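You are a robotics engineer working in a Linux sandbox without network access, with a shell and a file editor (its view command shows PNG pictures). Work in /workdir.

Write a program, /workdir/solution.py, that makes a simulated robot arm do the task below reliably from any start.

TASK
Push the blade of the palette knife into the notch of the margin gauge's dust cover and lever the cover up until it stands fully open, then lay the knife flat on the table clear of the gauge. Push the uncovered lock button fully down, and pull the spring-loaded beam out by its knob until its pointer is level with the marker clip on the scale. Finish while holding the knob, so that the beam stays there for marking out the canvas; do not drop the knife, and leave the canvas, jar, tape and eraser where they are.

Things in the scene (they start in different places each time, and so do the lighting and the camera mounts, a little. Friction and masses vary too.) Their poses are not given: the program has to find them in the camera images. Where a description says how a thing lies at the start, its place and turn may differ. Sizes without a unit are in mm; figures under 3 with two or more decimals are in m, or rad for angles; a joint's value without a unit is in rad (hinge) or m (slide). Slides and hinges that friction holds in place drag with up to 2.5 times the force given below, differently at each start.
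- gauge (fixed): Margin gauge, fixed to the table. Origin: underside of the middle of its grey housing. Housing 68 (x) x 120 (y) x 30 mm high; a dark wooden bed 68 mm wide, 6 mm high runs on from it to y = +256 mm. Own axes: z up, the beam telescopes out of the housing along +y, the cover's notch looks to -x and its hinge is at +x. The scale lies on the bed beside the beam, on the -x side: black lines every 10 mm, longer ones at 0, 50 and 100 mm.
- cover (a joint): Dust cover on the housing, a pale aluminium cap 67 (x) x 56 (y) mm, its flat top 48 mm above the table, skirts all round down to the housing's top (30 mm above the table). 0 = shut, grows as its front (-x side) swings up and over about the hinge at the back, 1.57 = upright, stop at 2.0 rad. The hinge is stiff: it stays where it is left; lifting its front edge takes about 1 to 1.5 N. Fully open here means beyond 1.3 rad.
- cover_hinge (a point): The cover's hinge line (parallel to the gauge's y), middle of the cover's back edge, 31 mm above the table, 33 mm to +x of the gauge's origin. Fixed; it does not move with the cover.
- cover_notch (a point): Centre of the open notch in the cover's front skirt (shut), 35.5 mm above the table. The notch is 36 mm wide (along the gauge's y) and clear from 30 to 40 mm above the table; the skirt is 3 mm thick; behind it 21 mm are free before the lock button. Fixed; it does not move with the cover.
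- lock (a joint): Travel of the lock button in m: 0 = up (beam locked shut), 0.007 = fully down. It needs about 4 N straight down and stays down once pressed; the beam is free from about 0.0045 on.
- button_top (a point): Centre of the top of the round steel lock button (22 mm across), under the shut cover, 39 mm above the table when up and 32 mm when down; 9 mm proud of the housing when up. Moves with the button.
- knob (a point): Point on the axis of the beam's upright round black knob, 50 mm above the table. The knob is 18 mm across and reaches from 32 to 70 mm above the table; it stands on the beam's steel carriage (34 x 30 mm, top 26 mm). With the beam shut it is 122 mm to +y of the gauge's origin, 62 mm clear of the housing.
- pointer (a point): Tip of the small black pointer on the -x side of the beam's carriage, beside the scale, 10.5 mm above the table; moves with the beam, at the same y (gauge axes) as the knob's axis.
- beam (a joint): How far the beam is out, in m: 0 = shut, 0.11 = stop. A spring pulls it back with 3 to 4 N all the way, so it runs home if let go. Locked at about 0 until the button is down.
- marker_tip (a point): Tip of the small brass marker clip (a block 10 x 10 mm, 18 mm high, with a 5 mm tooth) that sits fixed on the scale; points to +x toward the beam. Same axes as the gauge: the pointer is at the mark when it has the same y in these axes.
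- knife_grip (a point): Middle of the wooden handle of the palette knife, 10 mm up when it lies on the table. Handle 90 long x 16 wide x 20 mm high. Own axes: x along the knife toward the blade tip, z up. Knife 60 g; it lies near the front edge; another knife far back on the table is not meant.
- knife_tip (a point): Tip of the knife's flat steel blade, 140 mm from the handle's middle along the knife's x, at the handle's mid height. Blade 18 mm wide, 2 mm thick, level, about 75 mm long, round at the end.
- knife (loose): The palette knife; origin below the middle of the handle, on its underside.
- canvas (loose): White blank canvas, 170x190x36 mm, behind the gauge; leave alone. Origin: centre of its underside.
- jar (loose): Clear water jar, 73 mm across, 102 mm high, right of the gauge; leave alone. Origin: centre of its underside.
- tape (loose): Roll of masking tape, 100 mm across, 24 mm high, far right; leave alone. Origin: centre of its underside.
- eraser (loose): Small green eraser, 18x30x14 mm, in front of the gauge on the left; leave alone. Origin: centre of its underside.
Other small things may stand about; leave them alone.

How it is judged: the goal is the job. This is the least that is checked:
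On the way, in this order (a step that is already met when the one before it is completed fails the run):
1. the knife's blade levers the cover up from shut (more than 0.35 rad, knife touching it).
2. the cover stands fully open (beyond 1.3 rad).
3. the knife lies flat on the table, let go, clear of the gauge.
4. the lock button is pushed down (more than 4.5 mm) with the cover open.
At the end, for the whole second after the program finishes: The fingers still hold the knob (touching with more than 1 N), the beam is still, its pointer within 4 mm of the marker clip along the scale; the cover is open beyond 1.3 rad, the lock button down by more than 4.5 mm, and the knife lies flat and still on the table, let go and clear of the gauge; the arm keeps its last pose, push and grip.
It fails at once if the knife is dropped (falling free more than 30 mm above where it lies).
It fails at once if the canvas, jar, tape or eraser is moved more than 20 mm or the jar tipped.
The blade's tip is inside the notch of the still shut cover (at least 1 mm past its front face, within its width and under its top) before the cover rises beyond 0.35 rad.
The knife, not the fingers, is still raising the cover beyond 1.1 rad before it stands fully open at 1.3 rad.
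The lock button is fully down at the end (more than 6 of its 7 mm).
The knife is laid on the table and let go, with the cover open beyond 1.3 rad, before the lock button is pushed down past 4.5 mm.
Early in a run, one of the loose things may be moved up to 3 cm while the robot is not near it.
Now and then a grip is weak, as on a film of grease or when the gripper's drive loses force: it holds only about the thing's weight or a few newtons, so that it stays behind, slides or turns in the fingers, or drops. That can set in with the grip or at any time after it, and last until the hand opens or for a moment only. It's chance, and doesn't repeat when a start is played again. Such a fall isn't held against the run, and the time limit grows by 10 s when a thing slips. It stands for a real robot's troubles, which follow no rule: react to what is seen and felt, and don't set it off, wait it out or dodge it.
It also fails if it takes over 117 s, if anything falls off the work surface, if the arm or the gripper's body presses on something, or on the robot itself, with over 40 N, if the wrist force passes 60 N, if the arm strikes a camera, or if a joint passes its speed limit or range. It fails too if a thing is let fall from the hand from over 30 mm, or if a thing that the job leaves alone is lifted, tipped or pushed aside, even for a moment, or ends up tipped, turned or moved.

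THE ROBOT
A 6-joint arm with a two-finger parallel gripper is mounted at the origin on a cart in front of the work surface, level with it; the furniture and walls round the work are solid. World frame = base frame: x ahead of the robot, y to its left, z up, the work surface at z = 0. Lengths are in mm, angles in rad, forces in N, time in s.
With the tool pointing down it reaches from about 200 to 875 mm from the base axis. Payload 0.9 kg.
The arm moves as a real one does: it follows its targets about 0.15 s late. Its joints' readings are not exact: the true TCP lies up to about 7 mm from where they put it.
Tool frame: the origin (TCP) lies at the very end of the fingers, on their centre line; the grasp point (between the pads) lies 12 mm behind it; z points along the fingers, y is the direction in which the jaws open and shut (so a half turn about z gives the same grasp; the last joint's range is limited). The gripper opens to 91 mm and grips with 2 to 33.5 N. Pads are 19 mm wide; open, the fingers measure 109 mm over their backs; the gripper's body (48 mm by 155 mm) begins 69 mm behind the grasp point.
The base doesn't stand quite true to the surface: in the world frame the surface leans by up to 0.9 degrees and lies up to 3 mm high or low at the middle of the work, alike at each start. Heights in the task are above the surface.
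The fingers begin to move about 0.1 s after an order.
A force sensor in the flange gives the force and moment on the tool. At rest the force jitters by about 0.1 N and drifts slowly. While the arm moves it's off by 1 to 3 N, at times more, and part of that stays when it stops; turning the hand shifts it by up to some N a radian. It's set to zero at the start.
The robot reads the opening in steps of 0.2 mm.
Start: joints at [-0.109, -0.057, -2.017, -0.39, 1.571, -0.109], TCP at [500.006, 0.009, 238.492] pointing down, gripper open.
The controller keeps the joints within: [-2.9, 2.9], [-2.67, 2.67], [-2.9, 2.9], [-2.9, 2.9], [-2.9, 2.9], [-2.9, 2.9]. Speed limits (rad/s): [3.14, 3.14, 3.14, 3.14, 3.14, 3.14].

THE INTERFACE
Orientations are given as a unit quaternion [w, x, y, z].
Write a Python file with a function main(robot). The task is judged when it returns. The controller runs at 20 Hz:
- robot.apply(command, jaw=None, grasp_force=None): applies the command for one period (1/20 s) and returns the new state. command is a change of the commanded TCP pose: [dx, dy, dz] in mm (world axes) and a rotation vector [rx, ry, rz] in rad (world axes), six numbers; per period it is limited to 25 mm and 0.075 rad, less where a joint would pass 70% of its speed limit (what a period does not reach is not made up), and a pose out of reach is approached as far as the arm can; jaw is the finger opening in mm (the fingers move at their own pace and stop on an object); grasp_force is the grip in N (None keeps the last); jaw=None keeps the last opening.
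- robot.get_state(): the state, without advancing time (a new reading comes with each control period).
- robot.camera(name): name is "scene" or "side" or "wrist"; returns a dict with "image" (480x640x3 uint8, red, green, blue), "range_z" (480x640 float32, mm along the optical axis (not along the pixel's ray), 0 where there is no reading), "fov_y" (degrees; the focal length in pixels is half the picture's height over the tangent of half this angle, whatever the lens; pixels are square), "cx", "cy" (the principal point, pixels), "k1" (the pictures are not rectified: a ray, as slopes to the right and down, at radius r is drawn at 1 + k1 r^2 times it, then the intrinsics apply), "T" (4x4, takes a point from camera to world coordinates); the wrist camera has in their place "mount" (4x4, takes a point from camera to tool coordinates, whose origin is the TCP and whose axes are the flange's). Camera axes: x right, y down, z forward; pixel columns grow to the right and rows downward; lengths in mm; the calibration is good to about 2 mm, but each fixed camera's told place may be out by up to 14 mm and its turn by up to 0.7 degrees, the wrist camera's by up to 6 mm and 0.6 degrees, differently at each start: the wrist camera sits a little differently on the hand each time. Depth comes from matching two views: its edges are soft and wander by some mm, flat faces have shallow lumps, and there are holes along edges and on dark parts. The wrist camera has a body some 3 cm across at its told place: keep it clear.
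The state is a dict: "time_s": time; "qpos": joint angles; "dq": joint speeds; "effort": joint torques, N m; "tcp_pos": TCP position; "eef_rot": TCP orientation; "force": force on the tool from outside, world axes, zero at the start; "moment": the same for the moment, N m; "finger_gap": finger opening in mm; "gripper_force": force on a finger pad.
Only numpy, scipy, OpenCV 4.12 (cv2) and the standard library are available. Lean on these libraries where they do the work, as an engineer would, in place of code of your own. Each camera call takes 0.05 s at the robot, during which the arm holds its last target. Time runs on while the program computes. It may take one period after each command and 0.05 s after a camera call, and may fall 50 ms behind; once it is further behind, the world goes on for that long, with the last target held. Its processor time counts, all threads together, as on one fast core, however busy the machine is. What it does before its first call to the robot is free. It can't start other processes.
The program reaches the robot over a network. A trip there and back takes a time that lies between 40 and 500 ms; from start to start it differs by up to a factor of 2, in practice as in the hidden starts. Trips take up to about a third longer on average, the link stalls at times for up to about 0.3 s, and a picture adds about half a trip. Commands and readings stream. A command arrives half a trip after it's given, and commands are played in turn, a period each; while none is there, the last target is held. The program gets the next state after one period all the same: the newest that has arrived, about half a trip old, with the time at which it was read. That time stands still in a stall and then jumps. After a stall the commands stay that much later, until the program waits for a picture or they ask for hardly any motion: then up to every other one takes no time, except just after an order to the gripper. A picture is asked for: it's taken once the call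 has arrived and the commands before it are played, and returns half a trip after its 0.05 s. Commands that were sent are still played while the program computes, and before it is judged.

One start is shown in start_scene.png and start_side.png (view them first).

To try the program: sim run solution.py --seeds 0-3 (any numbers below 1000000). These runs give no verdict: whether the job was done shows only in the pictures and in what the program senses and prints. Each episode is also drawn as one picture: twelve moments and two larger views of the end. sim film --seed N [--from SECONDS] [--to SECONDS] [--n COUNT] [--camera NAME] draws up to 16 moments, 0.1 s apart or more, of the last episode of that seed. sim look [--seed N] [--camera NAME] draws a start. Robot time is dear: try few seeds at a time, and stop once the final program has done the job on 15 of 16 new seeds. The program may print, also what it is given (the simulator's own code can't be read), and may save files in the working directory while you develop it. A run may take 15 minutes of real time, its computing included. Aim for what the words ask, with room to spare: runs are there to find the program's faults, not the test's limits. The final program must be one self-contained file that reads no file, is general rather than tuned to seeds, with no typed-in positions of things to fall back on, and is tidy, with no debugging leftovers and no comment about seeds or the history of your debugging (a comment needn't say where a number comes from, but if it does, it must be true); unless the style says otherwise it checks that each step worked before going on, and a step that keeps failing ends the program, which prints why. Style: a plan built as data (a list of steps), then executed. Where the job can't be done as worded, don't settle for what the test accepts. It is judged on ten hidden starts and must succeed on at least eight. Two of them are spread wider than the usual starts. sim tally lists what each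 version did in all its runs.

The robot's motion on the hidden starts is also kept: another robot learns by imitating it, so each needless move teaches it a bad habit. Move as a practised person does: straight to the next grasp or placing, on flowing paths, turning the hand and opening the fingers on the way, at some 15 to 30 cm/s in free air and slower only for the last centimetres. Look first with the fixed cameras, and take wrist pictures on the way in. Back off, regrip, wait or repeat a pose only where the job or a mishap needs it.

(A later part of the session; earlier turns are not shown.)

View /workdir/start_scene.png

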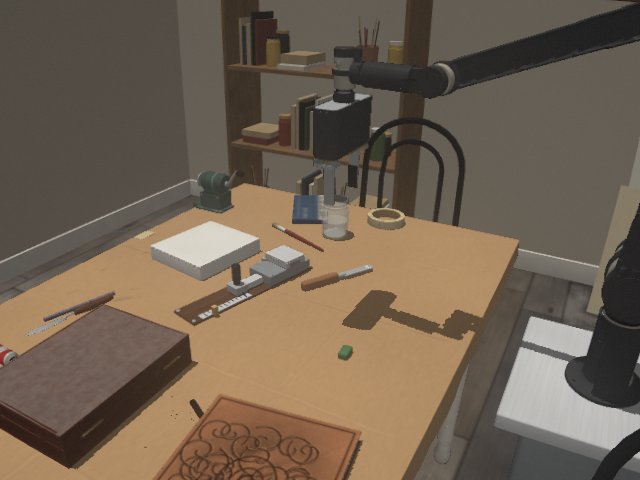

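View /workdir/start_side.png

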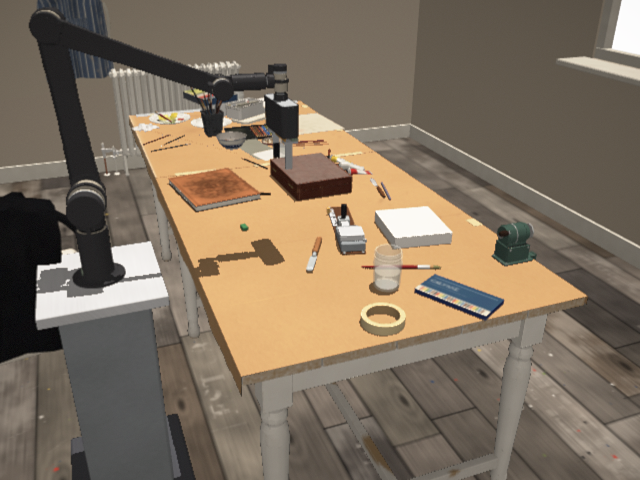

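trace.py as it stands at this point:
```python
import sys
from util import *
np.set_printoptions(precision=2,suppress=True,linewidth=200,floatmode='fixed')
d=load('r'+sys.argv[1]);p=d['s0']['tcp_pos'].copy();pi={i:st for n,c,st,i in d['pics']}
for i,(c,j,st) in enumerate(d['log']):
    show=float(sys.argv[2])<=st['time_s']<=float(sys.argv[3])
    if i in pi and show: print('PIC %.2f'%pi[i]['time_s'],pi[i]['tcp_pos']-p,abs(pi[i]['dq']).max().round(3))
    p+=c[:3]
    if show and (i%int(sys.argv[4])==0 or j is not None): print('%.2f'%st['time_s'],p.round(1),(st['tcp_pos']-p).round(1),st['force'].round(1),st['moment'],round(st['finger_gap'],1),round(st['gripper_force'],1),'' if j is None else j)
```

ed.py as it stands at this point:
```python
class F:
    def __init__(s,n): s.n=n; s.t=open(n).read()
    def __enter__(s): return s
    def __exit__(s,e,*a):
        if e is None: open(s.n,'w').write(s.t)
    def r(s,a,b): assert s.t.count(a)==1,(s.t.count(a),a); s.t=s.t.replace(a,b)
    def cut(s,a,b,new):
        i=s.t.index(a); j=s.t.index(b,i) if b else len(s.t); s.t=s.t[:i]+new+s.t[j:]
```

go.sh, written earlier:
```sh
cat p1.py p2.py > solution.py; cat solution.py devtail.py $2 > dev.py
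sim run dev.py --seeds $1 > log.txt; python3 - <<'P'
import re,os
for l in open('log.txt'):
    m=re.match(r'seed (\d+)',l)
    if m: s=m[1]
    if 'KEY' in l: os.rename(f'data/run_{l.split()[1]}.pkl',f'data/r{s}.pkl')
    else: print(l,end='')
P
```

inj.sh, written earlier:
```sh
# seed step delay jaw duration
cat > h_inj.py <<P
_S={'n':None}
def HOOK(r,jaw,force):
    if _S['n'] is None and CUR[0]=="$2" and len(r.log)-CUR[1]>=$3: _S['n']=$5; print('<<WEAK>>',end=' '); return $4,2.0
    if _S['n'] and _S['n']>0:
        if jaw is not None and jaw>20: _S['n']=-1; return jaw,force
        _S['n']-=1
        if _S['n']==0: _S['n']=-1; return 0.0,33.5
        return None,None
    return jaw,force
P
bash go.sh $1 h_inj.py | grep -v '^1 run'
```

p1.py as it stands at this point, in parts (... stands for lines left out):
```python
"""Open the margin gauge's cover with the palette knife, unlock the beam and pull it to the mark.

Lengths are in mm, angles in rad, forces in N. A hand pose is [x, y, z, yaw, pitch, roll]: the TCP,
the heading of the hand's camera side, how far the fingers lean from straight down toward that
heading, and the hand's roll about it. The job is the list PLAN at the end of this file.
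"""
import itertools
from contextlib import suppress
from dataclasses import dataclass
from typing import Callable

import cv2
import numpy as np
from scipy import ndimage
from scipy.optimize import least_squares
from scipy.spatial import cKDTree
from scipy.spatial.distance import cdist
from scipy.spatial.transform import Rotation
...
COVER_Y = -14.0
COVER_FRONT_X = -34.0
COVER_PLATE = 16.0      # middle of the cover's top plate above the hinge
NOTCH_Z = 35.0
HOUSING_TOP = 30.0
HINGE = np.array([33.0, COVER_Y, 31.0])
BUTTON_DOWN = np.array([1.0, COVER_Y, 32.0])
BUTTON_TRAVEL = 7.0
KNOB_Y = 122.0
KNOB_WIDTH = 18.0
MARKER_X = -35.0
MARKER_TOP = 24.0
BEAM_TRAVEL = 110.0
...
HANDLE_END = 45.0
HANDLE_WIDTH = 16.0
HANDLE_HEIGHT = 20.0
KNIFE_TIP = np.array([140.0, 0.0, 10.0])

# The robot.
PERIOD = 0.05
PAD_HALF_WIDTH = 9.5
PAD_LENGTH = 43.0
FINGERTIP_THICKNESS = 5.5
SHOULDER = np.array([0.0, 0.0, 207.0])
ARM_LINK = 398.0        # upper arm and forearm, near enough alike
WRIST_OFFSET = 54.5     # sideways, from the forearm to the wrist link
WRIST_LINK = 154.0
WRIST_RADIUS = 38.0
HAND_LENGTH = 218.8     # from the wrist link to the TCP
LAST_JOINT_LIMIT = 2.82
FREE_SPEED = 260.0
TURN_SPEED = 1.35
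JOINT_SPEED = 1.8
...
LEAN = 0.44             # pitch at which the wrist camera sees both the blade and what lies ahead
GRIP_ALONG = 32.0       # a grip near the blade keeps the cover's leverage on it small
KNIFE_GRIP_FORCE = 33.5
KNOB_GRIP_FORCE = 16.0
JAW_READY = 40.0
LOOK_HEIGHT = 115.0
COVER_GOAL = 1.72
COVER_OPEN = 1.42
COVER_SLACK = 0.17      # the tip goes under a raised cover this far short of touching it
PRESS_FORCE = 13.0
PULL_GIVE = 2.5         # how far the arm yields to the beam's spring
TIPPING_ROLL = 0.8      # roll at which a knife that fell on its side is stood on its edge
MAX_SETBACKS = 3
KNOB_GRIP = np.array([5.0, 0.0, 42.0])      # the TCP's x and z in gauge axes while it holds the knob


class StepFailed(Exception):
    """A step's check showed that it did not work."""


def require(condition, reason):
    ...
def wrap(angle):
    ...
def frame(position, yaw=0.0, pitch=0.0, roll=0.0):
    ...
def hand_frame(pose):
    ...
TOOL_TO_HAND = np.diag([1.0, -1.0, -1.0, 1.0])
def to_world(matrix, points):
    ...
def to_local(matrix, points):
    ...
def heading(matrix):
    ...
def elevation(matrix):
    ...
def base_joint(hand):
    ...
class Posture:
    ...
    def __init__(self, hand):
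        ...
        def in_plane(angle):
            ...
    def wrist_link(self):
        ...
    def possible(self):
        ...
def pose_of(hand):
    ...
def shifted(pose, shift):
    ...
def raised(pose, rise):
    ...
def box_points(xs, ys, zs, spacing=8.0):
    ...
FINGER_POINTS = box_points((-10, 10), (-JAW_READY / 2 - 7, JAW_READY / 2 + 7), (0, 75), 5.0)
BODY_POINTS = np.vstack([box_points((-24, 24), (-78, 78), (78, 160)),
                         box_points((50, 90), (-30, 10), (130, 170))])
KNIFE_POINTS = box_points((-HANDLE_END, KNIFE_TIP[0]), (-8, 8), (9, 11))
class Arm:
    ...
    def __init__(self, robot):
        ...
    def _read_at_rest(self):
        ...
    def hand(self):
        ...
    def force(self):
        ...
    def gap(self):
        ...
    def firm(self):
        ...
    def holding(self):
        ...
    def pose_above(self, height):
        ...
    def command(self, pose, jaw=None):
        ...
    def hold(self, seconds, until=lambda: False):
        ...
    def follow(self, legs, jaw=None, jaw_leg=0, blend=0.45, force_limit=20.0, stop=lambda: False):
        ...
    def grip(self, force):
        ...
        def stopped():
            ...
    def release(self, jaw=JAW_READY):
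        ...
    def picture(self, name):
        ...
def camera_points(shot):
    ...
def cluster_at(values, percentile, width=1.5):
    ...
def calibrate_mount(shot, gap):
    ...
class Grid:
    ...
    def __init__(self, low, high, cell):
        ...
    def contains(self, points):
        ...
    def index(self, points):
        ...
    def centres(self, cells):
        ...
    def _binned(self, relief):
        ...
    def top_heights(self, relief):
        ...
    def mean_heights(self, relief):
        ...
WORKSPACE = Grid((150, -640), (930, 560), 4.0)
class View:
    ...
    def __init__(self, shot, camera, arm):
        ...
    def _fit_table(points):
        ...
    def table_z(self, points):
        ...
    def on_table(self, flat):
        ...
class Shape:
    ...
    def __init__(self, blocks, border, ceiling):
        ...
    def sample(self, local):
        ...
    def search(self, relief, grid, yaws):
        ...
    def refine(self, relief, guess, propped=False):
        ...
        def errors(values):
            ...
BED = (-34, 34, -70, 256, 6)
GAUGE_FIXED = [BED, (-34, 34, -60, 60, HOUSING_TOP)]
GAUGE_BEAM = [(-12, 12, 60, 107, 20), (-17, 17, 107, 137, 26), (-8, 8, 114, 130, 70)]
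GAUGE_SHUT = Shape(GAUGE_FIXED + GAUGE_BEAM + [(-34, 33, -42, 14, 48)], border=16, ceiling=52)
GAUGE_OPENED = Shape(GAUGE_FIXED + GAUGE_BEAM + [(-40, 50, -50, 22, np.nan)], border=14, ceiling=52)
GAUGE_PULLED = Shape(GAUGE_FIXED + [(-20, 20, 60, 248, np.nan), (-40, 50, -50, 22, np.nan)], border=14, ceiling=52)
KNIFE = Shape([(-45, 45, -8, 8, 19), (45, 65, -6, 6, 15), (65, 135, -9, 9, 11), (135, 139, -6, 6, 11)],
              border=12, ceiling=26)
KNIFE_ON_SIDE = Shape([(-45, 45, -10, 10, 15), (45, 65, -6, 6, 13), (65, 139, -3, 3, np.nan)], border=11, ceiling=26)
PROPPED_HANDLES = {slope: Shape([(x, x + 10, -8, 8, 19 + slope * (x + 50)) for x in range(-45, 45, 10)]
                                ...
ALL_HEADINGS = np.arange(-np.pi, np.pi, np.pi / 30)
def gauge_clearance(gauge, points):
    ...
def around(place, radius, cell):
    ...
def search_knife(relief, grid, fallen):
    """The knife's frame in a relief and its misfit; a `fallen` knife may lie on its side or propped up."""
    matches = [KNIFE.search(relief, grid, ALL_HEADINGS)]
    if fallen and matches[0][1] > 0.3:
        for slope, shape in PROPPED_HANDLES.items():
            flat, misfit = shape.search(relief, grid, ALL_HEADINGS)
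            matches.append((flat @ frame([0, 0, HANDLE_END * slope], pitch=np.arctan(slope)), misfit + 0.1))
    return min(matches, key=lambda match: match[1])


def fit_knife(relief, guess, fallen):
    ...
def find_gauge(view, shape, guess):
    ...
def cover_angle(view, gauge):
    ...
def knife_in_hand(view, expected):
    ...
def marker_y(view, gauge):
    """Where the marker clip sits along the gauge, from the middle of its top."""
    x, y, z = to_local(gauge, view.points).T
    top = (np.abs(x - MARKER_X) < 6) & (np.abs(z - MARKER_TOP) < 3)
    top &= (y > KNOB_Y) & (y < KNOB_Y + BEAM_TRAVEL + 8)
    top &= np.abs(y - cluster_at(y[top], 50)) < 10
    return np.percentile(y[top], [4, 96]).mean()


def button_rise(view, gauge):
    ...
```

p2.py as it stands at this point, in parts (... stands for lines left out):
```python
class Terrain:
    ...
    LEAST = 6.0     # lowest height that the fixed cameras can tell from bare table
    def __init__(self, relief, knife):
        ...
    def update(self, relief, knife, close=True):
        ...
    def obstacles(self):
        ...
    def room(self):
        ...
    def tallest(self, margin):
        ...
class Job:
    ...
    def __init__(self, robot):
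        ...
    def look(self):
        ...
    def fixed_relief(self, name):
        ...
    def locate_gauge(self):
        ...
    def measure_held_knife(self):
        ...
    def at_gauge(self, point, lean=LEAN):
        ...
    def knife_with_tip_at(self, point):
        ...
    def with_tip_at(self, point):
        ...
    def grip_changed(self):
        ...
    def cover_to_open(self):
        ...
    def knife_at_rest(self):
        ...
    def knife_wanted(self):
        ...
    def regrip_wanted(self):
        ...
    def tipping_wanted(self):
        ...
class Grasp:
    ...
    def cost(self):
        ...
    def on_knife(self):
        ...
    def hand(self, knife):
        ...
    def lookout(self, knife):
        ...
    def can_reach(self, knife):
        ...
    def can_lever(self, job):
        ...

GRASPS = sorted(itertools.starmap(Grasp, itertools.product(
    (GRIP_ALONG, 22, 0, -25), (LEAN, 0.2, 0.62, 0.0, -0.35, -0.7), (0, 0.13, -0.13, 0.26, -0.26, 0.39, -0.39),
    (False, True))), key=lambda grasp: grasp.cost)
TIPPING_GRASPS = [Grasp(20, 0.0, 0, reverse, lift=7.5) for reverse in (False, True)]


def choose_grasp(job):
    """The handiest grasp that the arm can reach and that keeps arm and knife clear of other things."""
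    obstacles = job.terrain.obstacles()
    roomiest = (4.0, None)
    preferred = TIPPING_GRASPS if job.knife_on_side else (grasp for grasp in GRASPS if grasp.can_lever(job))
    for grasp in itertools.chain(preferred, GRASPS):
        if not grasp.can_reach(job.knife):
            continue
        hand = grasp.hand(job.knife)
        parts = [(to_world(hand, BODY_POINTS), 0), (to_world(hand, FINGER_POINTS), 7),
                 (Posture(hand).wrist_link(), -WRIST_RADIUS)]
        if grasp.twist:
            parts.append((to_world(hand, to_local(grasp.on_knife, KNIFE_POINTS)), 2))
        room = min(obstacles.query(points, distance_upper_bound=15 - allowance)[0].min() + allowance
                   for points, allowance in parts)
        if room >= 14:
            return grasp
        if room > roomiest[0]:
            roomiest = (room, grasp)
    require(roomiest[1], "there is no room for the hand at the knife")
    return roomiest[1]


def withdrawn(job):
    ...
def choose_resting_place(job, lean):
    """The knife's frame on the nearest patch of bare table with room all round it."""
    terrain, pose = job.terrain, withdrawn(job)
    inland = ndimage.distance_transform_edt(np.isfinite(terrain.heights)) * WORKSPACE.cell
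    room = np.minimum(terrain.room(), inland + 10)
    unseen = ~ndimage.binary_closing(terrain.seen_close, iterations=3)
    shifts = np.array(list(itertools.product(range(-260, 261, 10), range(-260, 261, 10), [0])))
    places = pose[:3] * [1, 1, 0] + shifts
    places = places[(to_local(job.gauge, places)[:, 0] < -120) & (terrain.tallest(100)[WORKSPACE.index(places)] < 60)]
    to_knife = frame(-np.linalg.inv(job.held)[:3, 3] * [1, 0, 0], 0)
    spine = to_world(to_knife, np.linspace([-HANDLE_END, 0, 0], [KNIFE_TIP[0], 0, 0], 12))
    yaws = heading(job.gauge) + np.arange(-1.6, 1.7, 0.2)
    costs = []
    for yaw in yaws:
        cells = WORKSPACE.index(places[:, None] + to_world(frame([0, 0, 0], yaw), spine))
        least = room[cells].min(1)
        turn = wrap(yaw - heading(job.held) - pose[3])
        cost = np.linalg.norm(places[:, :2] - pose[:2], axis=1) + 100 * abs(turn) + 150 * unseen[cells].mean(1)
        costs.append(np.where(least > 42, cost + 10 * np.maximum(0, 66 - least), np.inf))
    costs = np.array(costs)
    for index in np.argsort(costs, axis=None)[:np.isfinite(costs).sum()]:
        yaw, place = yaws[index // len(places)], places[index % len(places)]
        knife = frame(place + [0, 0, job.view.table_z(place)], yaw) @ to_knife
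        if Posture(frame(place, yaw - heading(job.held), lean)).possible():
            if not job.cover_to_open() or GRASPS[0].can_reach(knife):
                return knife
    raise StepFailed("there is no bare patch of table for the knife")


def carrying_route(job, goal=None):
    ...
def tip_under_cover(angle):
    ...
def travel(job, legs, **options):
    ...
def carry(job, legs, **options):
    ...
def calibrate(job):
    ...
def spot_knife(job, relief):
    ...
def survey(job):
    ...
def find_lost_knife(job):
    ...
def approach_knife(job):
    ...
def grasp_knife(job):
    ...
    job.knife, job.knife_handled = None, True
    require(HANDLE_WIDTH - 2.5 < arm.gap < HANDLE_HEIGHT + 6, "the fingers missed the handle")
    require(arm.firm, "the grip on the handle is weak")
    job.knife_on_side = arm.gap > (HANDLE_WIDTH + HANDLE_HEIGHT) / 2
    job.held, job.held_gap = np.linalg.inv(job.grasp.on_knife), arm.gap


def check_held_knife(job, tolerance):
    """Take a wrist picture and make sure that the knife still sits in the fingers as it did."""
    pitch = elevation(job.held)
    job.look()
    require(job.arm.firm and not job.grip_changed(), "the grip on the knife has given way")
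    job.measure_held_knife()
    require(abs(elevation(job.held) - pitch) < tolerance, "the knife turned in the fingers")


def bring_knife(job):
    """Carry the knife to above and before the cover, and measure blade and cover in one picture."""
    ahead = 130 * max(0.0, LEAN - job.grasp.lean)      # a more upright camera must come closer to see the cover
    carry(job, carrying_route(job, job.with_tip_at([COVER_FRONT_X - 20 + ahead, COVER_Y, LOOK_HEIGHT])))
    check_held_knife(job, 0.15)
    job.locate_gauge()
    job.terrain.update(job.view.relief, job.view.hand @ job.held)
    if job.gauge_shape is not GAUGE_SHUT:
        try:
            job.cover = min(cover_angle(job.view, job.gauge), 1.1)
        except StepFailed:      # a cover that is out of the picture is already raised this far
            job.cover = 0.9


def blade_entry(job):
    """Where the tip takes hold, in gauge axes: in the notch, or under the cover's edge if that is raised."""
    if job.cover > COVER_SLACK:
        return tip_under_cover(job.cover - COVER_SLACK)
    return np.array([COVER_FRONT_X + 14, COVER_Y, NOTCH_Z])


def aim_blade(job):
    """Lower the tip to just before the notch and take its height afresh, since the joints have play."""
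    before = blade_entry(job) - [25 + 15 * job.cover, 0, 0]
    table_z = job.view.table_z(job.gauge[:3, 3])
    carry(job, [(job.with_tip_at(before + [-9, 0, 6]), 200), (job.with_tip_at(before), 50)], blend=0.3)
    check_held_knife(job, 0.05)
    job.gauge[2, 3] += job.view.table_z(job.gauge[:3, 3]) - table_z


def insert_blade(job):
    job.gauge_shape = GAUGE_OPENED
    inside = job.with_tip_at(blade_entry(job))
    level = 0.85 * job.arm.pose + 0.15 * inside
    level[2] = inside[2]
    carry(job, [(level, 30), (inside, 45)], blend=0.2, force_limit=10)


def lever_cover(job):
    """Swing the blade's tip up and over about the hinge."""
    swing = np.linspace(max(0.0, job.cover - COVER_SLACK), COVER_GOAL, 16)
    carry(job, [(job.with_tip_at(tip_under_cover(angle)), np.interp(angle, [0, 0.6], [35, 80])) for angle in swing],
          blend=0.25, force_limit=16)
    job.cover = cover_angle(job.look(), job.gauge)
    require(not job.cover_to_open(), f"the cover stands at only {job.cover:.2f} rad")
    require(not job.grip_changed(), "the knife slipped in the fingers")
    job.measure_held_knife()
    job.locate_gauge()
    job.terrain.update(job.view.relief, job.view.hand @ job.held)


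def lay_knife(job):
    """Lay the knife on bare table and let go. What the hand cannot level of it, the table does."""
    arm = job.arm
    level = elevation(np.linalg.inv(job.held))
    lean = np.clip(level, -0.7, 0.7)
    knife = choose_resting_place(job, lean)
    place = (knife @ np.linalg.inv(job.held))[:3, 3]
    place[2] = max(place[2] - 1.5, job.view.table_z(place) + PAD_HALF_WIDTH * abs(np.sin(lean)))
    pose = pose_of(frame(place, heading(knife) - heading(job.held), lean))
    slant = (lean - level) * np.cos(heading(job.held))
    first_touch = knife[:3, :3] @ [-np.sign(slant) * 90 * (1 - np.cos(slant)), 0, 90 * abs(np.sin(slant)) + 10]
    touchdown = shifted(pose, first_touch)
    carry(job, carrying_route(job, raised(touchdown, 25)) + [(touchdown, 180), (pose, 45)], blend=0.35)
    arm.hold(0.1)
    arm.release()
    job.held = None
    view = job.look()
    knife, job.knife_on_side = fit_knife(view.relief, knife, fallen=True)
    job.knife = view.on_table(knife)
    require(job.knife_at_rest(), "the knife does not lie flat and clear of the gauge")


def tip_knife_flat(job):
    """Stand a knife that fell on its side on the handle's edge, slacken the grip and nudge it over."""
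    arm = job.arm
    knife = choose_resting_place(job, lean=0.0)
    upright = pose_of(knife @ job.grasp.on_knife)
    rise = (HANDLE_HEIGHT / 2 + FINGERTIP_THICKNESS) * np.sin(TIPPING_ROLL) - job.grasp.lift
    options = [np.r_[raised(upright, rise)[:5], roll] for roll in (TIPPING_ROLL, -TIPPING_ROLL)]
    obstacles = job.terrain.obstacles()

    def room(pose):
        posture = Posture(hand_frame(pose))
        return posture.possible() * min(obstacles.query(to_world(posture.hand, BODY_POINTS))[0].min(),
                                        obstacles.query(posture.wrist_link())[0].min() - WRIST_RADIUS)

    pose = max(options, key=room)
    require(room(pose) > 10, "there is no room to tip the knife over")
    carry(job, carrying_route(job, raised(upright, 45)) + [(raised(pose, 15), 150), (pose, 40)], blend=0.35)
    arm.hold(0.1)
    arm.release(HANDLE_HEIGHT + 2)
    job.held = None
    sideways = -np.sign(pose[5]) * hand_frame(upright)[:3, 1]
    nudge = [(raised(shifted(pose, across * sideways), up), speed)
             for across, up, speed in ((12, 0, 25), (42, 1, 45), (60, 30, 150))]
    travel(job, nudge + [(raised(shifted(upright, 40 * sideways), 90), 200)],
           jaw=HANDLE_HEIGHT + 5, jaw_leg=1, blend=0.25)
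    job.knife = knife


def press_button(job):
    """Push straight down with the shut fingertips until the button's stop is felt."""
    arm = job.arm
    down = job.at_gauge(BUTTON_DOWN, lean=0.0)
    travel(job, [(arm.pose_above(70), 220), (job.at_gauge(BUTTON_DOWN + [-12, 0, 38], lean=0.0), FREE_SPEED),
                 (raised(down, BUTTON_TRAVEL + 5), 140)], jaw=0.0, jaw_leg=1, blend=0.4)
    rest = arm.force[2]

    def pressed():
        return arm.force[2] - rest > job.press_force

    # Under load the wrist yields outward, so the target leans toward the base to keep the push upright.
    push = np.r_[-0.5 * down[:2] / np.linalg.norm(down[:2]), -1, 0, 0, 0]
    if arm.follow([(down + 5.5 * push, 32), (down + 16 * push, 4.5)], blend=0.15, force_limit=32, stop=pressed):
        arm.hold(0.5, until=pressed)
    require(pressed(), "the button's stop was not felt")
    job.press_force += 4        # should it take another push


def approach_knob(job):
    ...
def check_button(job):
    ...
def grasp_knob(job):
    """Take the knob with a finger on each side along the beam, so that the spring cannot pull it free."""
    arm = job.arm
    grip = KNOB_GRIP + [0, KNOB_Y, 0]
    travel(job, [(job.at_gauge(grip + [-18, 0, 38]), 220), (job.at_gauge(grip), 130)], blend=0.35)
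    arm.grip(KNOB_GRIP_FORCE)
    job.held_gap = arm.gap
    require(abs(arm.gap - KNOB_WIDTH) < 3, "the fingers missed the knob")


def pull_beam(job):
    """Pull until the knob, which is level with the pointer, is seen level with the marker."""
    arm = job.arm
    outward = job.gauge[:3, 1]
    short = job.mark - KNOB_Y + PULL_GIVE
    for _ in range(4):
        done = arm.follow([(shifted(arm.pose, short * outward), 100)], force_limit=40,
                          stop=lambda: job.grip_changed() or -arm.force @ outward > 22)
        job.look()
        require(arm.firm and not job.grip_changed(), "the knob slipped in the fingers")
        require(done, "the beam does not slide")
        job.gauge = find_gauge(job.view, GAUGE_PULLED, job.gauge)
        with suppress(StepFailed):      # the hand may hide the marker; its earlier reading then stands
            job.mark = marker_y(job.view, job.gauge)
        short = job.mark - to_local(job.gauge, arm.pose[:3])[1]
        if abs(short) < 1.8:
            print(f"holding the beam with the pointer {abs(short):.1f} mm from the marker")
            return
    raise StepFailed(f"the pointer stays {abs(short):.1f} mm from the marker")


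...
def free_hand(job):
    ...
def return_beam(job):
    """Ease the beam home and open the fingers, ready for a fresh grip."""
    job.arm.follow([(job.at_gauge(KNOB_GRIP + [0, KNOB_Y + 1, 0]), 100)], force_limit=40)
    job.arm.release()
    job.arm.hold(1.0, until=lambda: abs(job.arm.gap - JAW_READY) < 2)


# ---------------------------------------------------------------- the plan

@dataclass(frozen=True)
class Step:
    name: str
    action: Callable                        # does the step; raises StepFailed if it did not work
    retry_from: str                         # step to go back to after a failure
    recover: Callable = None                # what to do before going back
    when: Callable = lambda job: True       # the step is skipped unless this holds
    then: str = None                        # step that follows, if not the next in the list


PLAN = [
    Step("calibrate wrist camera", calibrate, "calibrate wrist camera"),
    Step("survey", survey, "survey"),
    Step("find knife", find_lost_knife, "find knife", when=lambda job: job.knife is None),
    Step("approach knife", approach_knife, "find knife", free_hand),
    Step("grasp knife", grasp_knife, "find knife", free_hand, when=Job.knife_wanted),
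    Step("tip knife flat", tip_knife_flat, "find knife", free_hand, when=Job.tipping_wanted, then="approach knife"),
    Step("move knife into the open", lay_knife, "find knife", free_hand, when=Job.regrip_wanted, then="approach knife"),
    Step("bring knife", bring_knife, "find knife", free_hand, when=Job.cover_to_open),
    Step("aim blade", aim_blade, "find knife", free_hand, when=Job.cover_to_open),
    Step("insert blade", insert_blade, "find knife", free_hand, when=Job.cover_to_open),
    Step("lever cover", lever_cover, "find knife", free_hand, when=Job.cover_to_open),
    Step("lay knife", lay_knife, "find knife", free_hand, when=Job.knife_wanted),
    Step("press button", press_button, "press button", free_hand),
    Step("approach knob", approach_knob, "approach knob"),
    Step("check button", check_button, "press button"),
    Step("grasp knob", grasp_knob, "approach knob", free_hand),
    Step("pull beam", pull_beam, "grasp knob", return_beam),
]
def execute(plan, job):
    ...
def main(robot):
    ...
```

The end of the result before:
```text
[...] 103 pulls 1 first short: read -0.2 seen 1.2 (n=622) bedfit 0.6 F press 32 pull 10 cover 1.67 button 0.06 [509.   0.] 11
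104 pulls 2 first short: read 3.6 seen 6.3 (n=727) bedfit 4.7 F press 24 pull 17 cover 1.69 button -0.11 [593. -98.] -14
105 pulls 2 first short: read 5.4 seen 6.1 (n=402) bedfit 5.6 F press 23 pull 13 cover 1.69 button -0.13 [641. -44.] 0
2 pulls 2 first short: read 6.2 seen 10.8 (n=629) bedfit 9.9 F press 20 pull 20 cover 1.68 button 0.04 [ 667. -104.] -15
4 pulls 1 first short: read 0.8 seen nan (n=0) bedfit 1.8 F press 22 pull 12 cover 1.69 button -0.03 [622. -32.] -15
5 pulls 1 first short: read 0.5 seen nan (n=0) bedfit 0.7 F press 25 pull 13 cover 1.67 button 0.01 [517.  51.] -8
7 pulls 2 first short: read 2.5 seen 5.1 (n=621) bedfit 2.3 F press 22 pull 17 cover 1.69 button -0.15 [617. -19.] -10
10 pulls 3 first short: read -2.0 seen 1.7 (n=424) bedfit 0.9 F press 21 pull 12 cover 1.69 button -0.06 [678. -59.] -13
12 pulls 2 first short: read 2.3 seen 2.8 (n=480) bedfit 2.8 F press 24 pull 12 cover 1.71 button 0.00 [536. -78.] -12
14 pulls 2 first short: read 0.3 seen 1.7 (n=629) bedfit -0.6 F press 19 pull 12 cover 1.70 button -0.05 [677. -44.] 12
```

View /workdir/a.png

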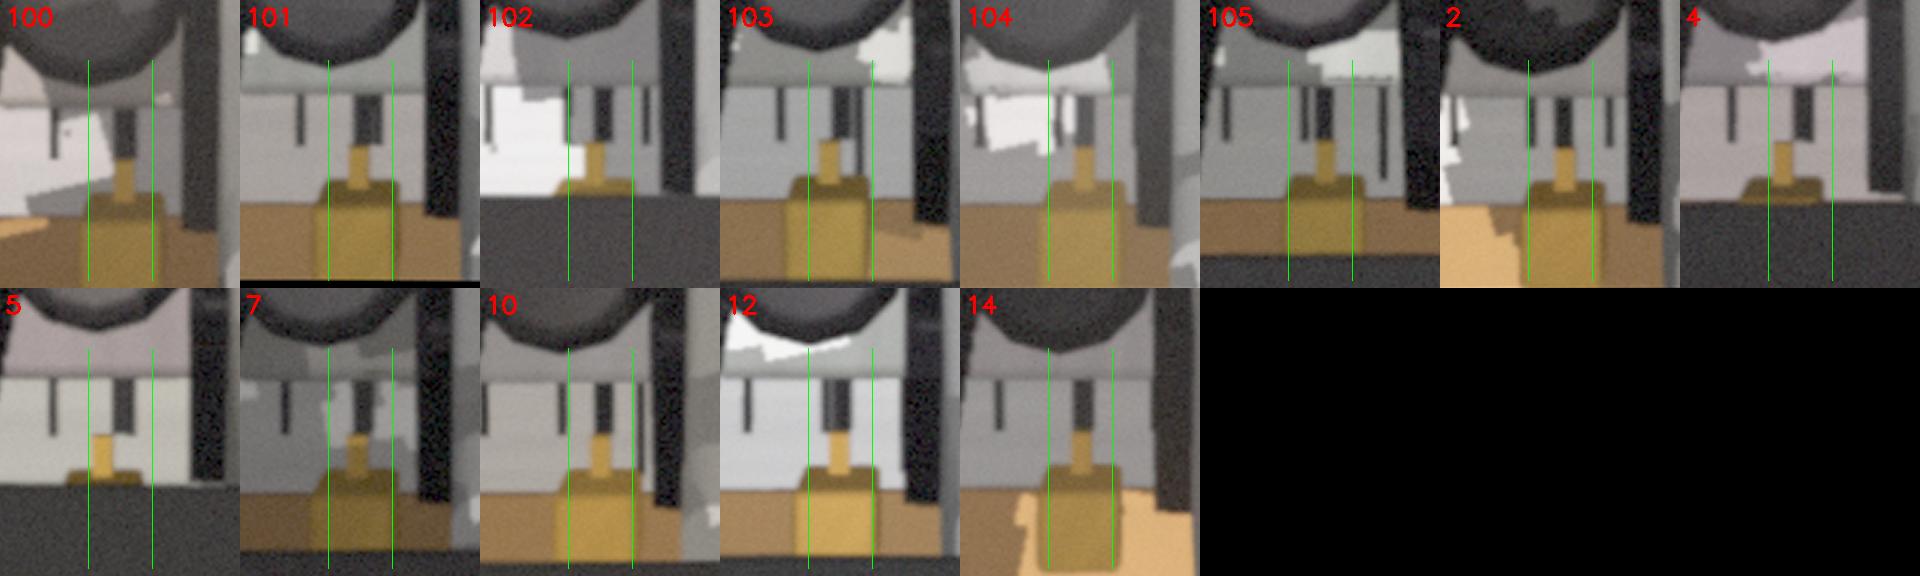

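```bash
cd /workdir; python3 trace.py 105 20.3 30 4; for s in 101 103 104 14; do python3 trace.py $s 0 99 1 | grep PIC | tail -7 | tr '\n' ' '; echo; done
```

```text
20.33 [582.70  71.50 118.50] [ 33.20 -70.10 -21.70] [ 0.20 -1.60  0.10] [ 0.00  0.07 -0.01] 38.5 0.0 
20.54 [582.40  72.10 118.70] [ 16.30 -31.60  -8.70] [-0.60  0.60 -1.20] [ 0.06  0.19 -0.05] 40.0 0.0 
PIC 20.97 [1.73 2.27 2.43] 0.023
21.32 [591.70  73.10 109.40] [-7.60 -0.30 12.10] [-1.60 -0.30 -0.20] [ 0.01  0.19 -0.04] 40.0 0.0 
21.51 [619.50  75.70  80.60] [-35.40  -2.40  41.10] [-1.70 -0.10  0.80] [ 0.01  0.18 -0.04] 40.0 0.0 
21.72 [635.50  76.20  55.40] [-39.70  -1.50  55.00] [-1.40  0.80 -1.00] [-0.02  0.19 -0.03] 40.0 0.0 
21.92 [643.50  76.00  38.70] [-22.90   1.00  44.40] [-1.10 -1.30 -0.30] [ 0.01  0.18 -0.05] 40.0 0.0 
22.12 [644.20  76.00  37.40] [-8.00  1.70 21.20] [-1.50 -0.10  0.70] [-0.00  0.16 -0.05] 40.0 0.0 0.0
22.32 [644.20  76.00  37.40] [-0.40  2.10  5.30] [-2.00 -0.20  0.40] [ 0.01  0.18 -0.04] 40.0 0.0 
22.50 [644.20  76.00  37.40] [1.30 1.80 3.30] [-2.00  0.00  0.20] [-0.00  0.15 -0.05] 34.0 0.0 
22.67 [644.20  76.00  37.40] [1.50 2.10 3.20] [-1.00  0.10 -0.40] [-0.03  0.01 -0.04] 17.6 16.0 
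22.90 [644.20  82.60  37.40] [ 1.60 -4.40  3.30] [-5.50  1.10  1.80] [ 0.09  0.47 -0.00] 17.6 16.0 
23.12 [644.20 101.00  37.10] [  1.50 -22.80   3.50] [-5.60  1.60  1.50] [0.12 0.52 0.03] 17.6 16.0 
23.32 [644.30 120.80  36.90] [  1.50 -42.60   3.70] [-8.10 -0.50  4.90] [-0.05  0.75 -0.03] 17.6 16.0 
23.51 [644.30 133.60  36.70] [  1.60 -45.70   3.70] [-9.90 -5.40  5.00] [-0.44  0.99 -0.26] 17.6 16.1 
23.72 [644.30 135.10  36.70] [  1.60 -27.10   3.40] [-9.80 -5.10  6.10] [-0.46  1.10 -0.27] 17.6 16.1 
PIC 24.22 [ 1.73 -5.64  3.10] 0.002
24.45 [644.30 136.30  36.70] [ 1.70 -6.90  3.10] [-9.60 -4.30  5.50] [-0.42  1.08 -0.25] 17.6 16.0 
24.66 [644.30 140.70  36.70] [  1.70 -11.20   3.20] [-9.70 -4.40  5.50] [-0.47  1.05 -0.25] 17.6 16.0 
24.86 [644.30 141.40  36.60] [  1.70 -10.60   3.10] [-10.00  -4.20   5.50] [-0.65  1.11 -0.25] 17.6 16.0 
PIC 3.32 [0.85 1.41 2.33] 0.012 PIC 7.34 [1.52 1.27 2.65] 0.028 PIC 8.83 [1.44 1.19 3.09] 0.005 PIC 11.94 [1.63 1.14 3.06] 0.002 PIC 14.97 [1.94 0.97 2.97] 0.003 PIC 19.50 [1.24 1.53 1.82] 0.029 PIC 22.87 [ 1.86 -5.09  3.05] 0.002 
PIC 1.09 [ 0.00 -0.00  0.00] 0.001 PIC 3.16 [1.10 1.54 2.51] 0.008 PIC 7.77 [1.91 0.61 3.23] 0.02 PIC 9.28 [1.34 1.14 2.95] 0.004 PIC 12.39 [1.49 1.11 2.88] 0.003 PIC 15.18 [1.95 0.91 3.02] 0.003 PIC 19.62 [2.27 0.74 3.00] 0.034 
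PIC 4.08 [1.03 1.78 2.40] 0.013 PIC 8.77 [1.54 0.93 2.92] 0.018 PIC 10.23 [1.40 1.04 3.05] 0.005 PIC 13.36 [1.61 1.08 3.09] 0.003 PIC 15.86 [1.68 1.13 2.98] 0.001 PIC 20.32 [1.71 1.32 2.46] 0.028 PIC 23.68 [-0.17 -4.52  3.06] 0.003 
PIC 22.28 [1.86 1.15 3.12] 0.003 PIC 25.82 [0.83 0.82 1.94] 0.018 PIC 27.41 [1.65 1.15 3.15] 0.003 PIC 30.58 [1.63 1.05 3.12] 0.002 PIC 33.26 [1.82 1.07 3.01] 0.002 PIC 38.58 [1.78 0.52 2.63] 0.035 PIC 42.01 [ 1.90 -2.34  2.47] 0.001
```

```bash
cd /workdir; python3 - <<'E'
from ed import F
with F('p1.py') as f:
    f.r("PULL_GIVE = 2.5 ","PULL_GIVE = 5.8 ")
    f.r('''MAX_SETBACKS = 3
KNOB_GRIP = np.array([5.0, 0.0, 42.0])      # the TCP's x and z in gauge axes while it holds the knob
''','''KNOB_GRIP = np.array([0.0, KNOB_Y, 44.0])   # the TCP in gauge axes as it takes the knob
KNOB_LEAN = 0.38        # pitch at which the marker shows between the fingers that hold the knob
MARK_TOLERANCE = 2.0
MAX_SETBACKS = 3
''')
    f.r("(np.abs(x - MARKER_X) < 6) & (np.abs(z - MARKER_TOP) < 3)","(np.abs(x - MARKER_X) < 9) & (z > MARKER_TOP - 7) & (z < MARKER_TOP + 4)")
    f.r("from the middle of its top.","from the middle of its upper part.")
    f.r("a `fallen` knife may lie on its side or propped up.","a `fallen` knife may lie propped up on something.")
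    f.r("FINGERTIP_THICKNESS = 5.5\n","FINGERTIP_THICKNESS = 5.5\n")
    f.r("PAD_LENGTH = 43.0\n","PAD_LENGTH = 43.0       # from the TCP to the ledge at the pads' upper end\n")
with F('p2.py') as f:
    f.r("def choose_grasp(job):",'''def clearance(obstacles, points):
    return obstacles.query(points, distance_upper_bound=80)[0].min()


def arm_clearance(obstacles, hand):
    """Room round the gripper's body, the camera and the wrist link; none if the arm cannot stand so."""
    posture = Posture(hand)
    if not posture.possible():
        return 0.0
    return min(clearance(obstacles, to_world(hand, BODY_POINTS)),
               clearance(obstacles, posture.wrist_link()) - WRIST_RADIUS)


def choose_grasp(job):''')
    f.cut("        parts = [(to_world","        if room >= 14",'''        room = min(arm_clearance(obstacles, hand), clearance(obstacles, to_world(hand, FINGER_POINTS)) + 7)
        if grasp.twist:
            room = min(room, clearance(obstacles, to_world(hand, to_local(grasp.on_knife, KNIFE_POINTS))))
''')
    f.r("    costs = np.array(costs)\n","    costs, obstacles = np.array(costs), terrain.obstacles()\n")
    f.r("Posture(frame(place, yaw - heading(job.held), lean)).possible()","arm_clearance(obstacles, frame(place, yaw - heading(job.held), lean)) > 15")
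    f.cut("\n    def room(pose):","    carry(job, carrying_route(job, raised(upright",'''    rooms = [arm_clearance(obstacles, hand_frame(pose)) for pose in options]
    require(max(rooms) > 10, "there is no room to tip the knife over")
    pose = options[np.argmax(rooms)]
''')
    f.r("lean = np.clip(level, -0.7, 0.7)","lean = np.clip(level, min(-0.5, job.grasp.lean), 0.65)")
    f.r("def check_held_knife(job, tolerance):","def check_held_knife(job):")
    f.r("sits in the fingers as it did","sits in the fingers much as it did")
    f.r("< tolerance,","< 0.16,"); f.r("(job, 0.15)","(job)"); f.r("(job, 0.05)","(job)")
    f.r('''def aim_blade(job):''','''def blade_run_in(job):
    """The tip's straight way in, from just clear of the cover to where it takes hold."""
    return np.array([25 + 15 * job.cover, 0, 0])


def aim_blade(job):''')
    f.r("blade_entry(job) - [25 + 15 * job.cover, 0, 0]","blade_entry(job) - blade_run_in(job)")
    f.cut("def insert_blade","def lever_cover",'''def insert_blade(job):
    """Correct the blade's aim and push it in."""
    job.gauge_shape = GAUGE_OPENED
    entry = blade_entry(job)
    carry(job, [(job.with_tip_at(entry - 0.87 * blade_run_in(job)), 30), (job.with_tip_at(entry), 45)],
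          blend=0.2, force_limit=10)


''')
    f.r("down + 5.5 * push","down + 4.2 * push")
    f.r('''    grip = KNOB_GRIP + [0, KNOB_Y, 0]
    travel(job, [(job.at_gauge(grip + [-18, 0, 38]), 220), (job.at_gauge(grip), 130)], blend=0.35)
''','''    travel(job, [(job.at_gauge(KNOB_GRIP + [-16, 0, 38], KNOB_LEAN), 220), (job.at_gauge(KNOB_GRIP, KNOB_LEAN), 130)],
           blend=0.35)
''')
    f.r("job.at_gauge(KNOB_GRIP + [0, KNOB_Y + 1, 0])","job.at_gauge(KNOB_GRIP + [0, 2, 0], KNOB_LEAN)")
    f.cut("        job.gauge = find_gauge(job.view, GAUGE_PULLED","            print(f\"holding",'''        short = distance_to_mark(job)
        if abs(short) < MARK_TOLERANCE:
''')
    f.r("def pull_beam(job):",'''def distance_to_mark(job):
    """How much further the held knob has to go; by the bed's end if the hand hides the marker."""
    try:
        gauge, mark = job.gauge, marker_y(job.view, job.gauge)
    except StepFailed:
        gauge, mark = find_gauge(job.view, GAUGE_PULLED, job.gauge), job.mark
    return mark - to_local(gauge, job.arm.pose[:3])[1]


def pull_beam(job):''')
    f.r("        except StepFailed:      # a cover that is out of the picture is already raised this far\n","        except StepFailed:      # only a well raised cover is edge-on to the camera or out of the picture\n")
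with F('p1.py') as f: f.r("from contextlib import suppress\n","")
E
Q="s/\[0.0 calib.*survey \]//"; (bash inj.sh 6 "lever cover" 17 19.0 8; bash inj.sh 9 "lay knife" 2 19.0 8; bash inj.sh 15 "bring knife" 22 16.12 4; bash go.sh 8) | grep -v drawn | sed "$Q"
```

```text
seed 6: ran (34.82 s, 2.45 s of it while the program computed)
  peaks (forces smoothed over 0.04 s; joint_speed as a share of its limit): {'wrist_N': 20.89, 'joint_speed': 0.42}
  printed:
     [0.9 approach knife ] [3.1 grasp knife (32.0, 0.44, 0, False, 2.8)] [4.9 bring knife [34.8  7. ] -0.443] [6.8 aim blade ] [8.3 insert blade ] <<WEAK>> [9.1 lever cover cover 0.00 pitch -0.442] lever cover: the knife slipped in the fingers
    [11.6 find knife ] [12.5 approach knife ] [13.9 grasp knife (32.0, 0.44, 0, False, 2.8)] [15.9 bring knife [28.6  6.4] -0.436] [17.6 aim blade ] [18.9 insert blade ] [19.9 lever cover cover 1.70 pitch -0.434] [21.8 lay knife ] [24.6 press button ] [27.4 approach knob ] [29.1 check button -0.02 cover 1.68] [29.1 grasp knob ] holding the beam with the pointer 0.3 mm from the marker
    [30.7 pull beam mark 193.6>193.6] 
seed 9: ran (43.03 s, 8.64 s of it while the program computed)
  peaks (forces smoothed over 0.04 s; joint_speed as a share of its limit): {'wrist_N': 2.1, 'joint_speed': 0.52}
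  printed:
     [1.1 approach knife ] [3.2 grasp knife (32.0, 0.44, 0, False, 2.8)] [5.2 bring knife [35.2  7.1] -0.439] [7.8 aim blade ] [9.2 insert blade ] [10.1 lever cover cover 1.68 pitch -0.438] <<WEAK>> [12.3 lay knife ] lay knife: the knife slipped in the fingers
    [14.2 find knife ] [15.0 approach knife ] approach knife: the wrist camera does not find the knife
    [22.1 find knife ] [23.0 approach knife ] approach knife: the wrist camera does not see the knife
    [28.6 find knife ] [29.5 approach knife ] approach knife: the wrist camera does not see the knife
    [32.6 find knife ] [33.4 approach knife ] approach knife: the wrist camera does not find the knife
    giving up: 'approach knife' keeps failing: the wrist camera does not find the knife
    
seed 15: ran (41.48 s, 2.54 s of it while the program computed)
  peaks (forces smoothed over 0.04 s; joint_speed as a share of its limit): {'wrist_N': 34.45, 'joint_speed': 0.6}
  printed:
     [1.5 approach knife ] [3.9 grasp knife (32.0, 0.44, 0, False, 2.8)] <<WEAK>> [5.9 bring knife [32.   6.8] -0.440] bring knife: the grip on the knife has given way
    [9.6 find knife ] [10.8 approach knife ] [12.3 grasp knife (20, 0.0, 0, False, 7.5)] [14.2 tip knife flat ] [19.1 approach knife ] [20.4 grasp knife (32.0, 0.44, 0, False, 2.8)] [22.7 bring knife [30.   4.9] -0.436] [24.4 aim blade ] [26.0 insert blade ] [26.8 lever cover cover 1.69 pitch -0.437] [29.3 lay knife ] [32.0 press button ] [34.7 approach knob ] [36.6 check button 0.00 cover 1.69] [36.6 grasp knob ] holding the beam with the pointer 1.0 mm from the marker
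    [38.3 pull beam mark 176.6>176.6] 
seed 8: ran (34.2 s, 4.28 s of it while the program computed)
  peaks (forces smoothed over 0.04 s; joint_speed as a share of its limit): {'wrist_N': 28.05, 'joint_speed': 0.41}
  printed:
     [1.1 approach knife ] [4.5 grasp knife (32.0, -0.7, 0, False, 2.8)] [8.3 move knife into the open ] [11.3 approach knife ] [13.5 grasp knife (32.0, 0.44, 0, False, 2.8)] [15.4 bring knife [34.8  4.9] -0.443] [17.6 aim blade ] [19.2 insert blade ] [20.1 lever cover cover 1.70 pitch -0.443] [22.3 lay knife ] [25.1 press button ] [27.8 approach knob ] [29.6 check button 0.04 cover 1.70] [29.6 grasp knob ] holding the beam with the pointer 0.5 mm from the marker
    [31.2 pull beam mark 185.2>185.2] 
1 run
```

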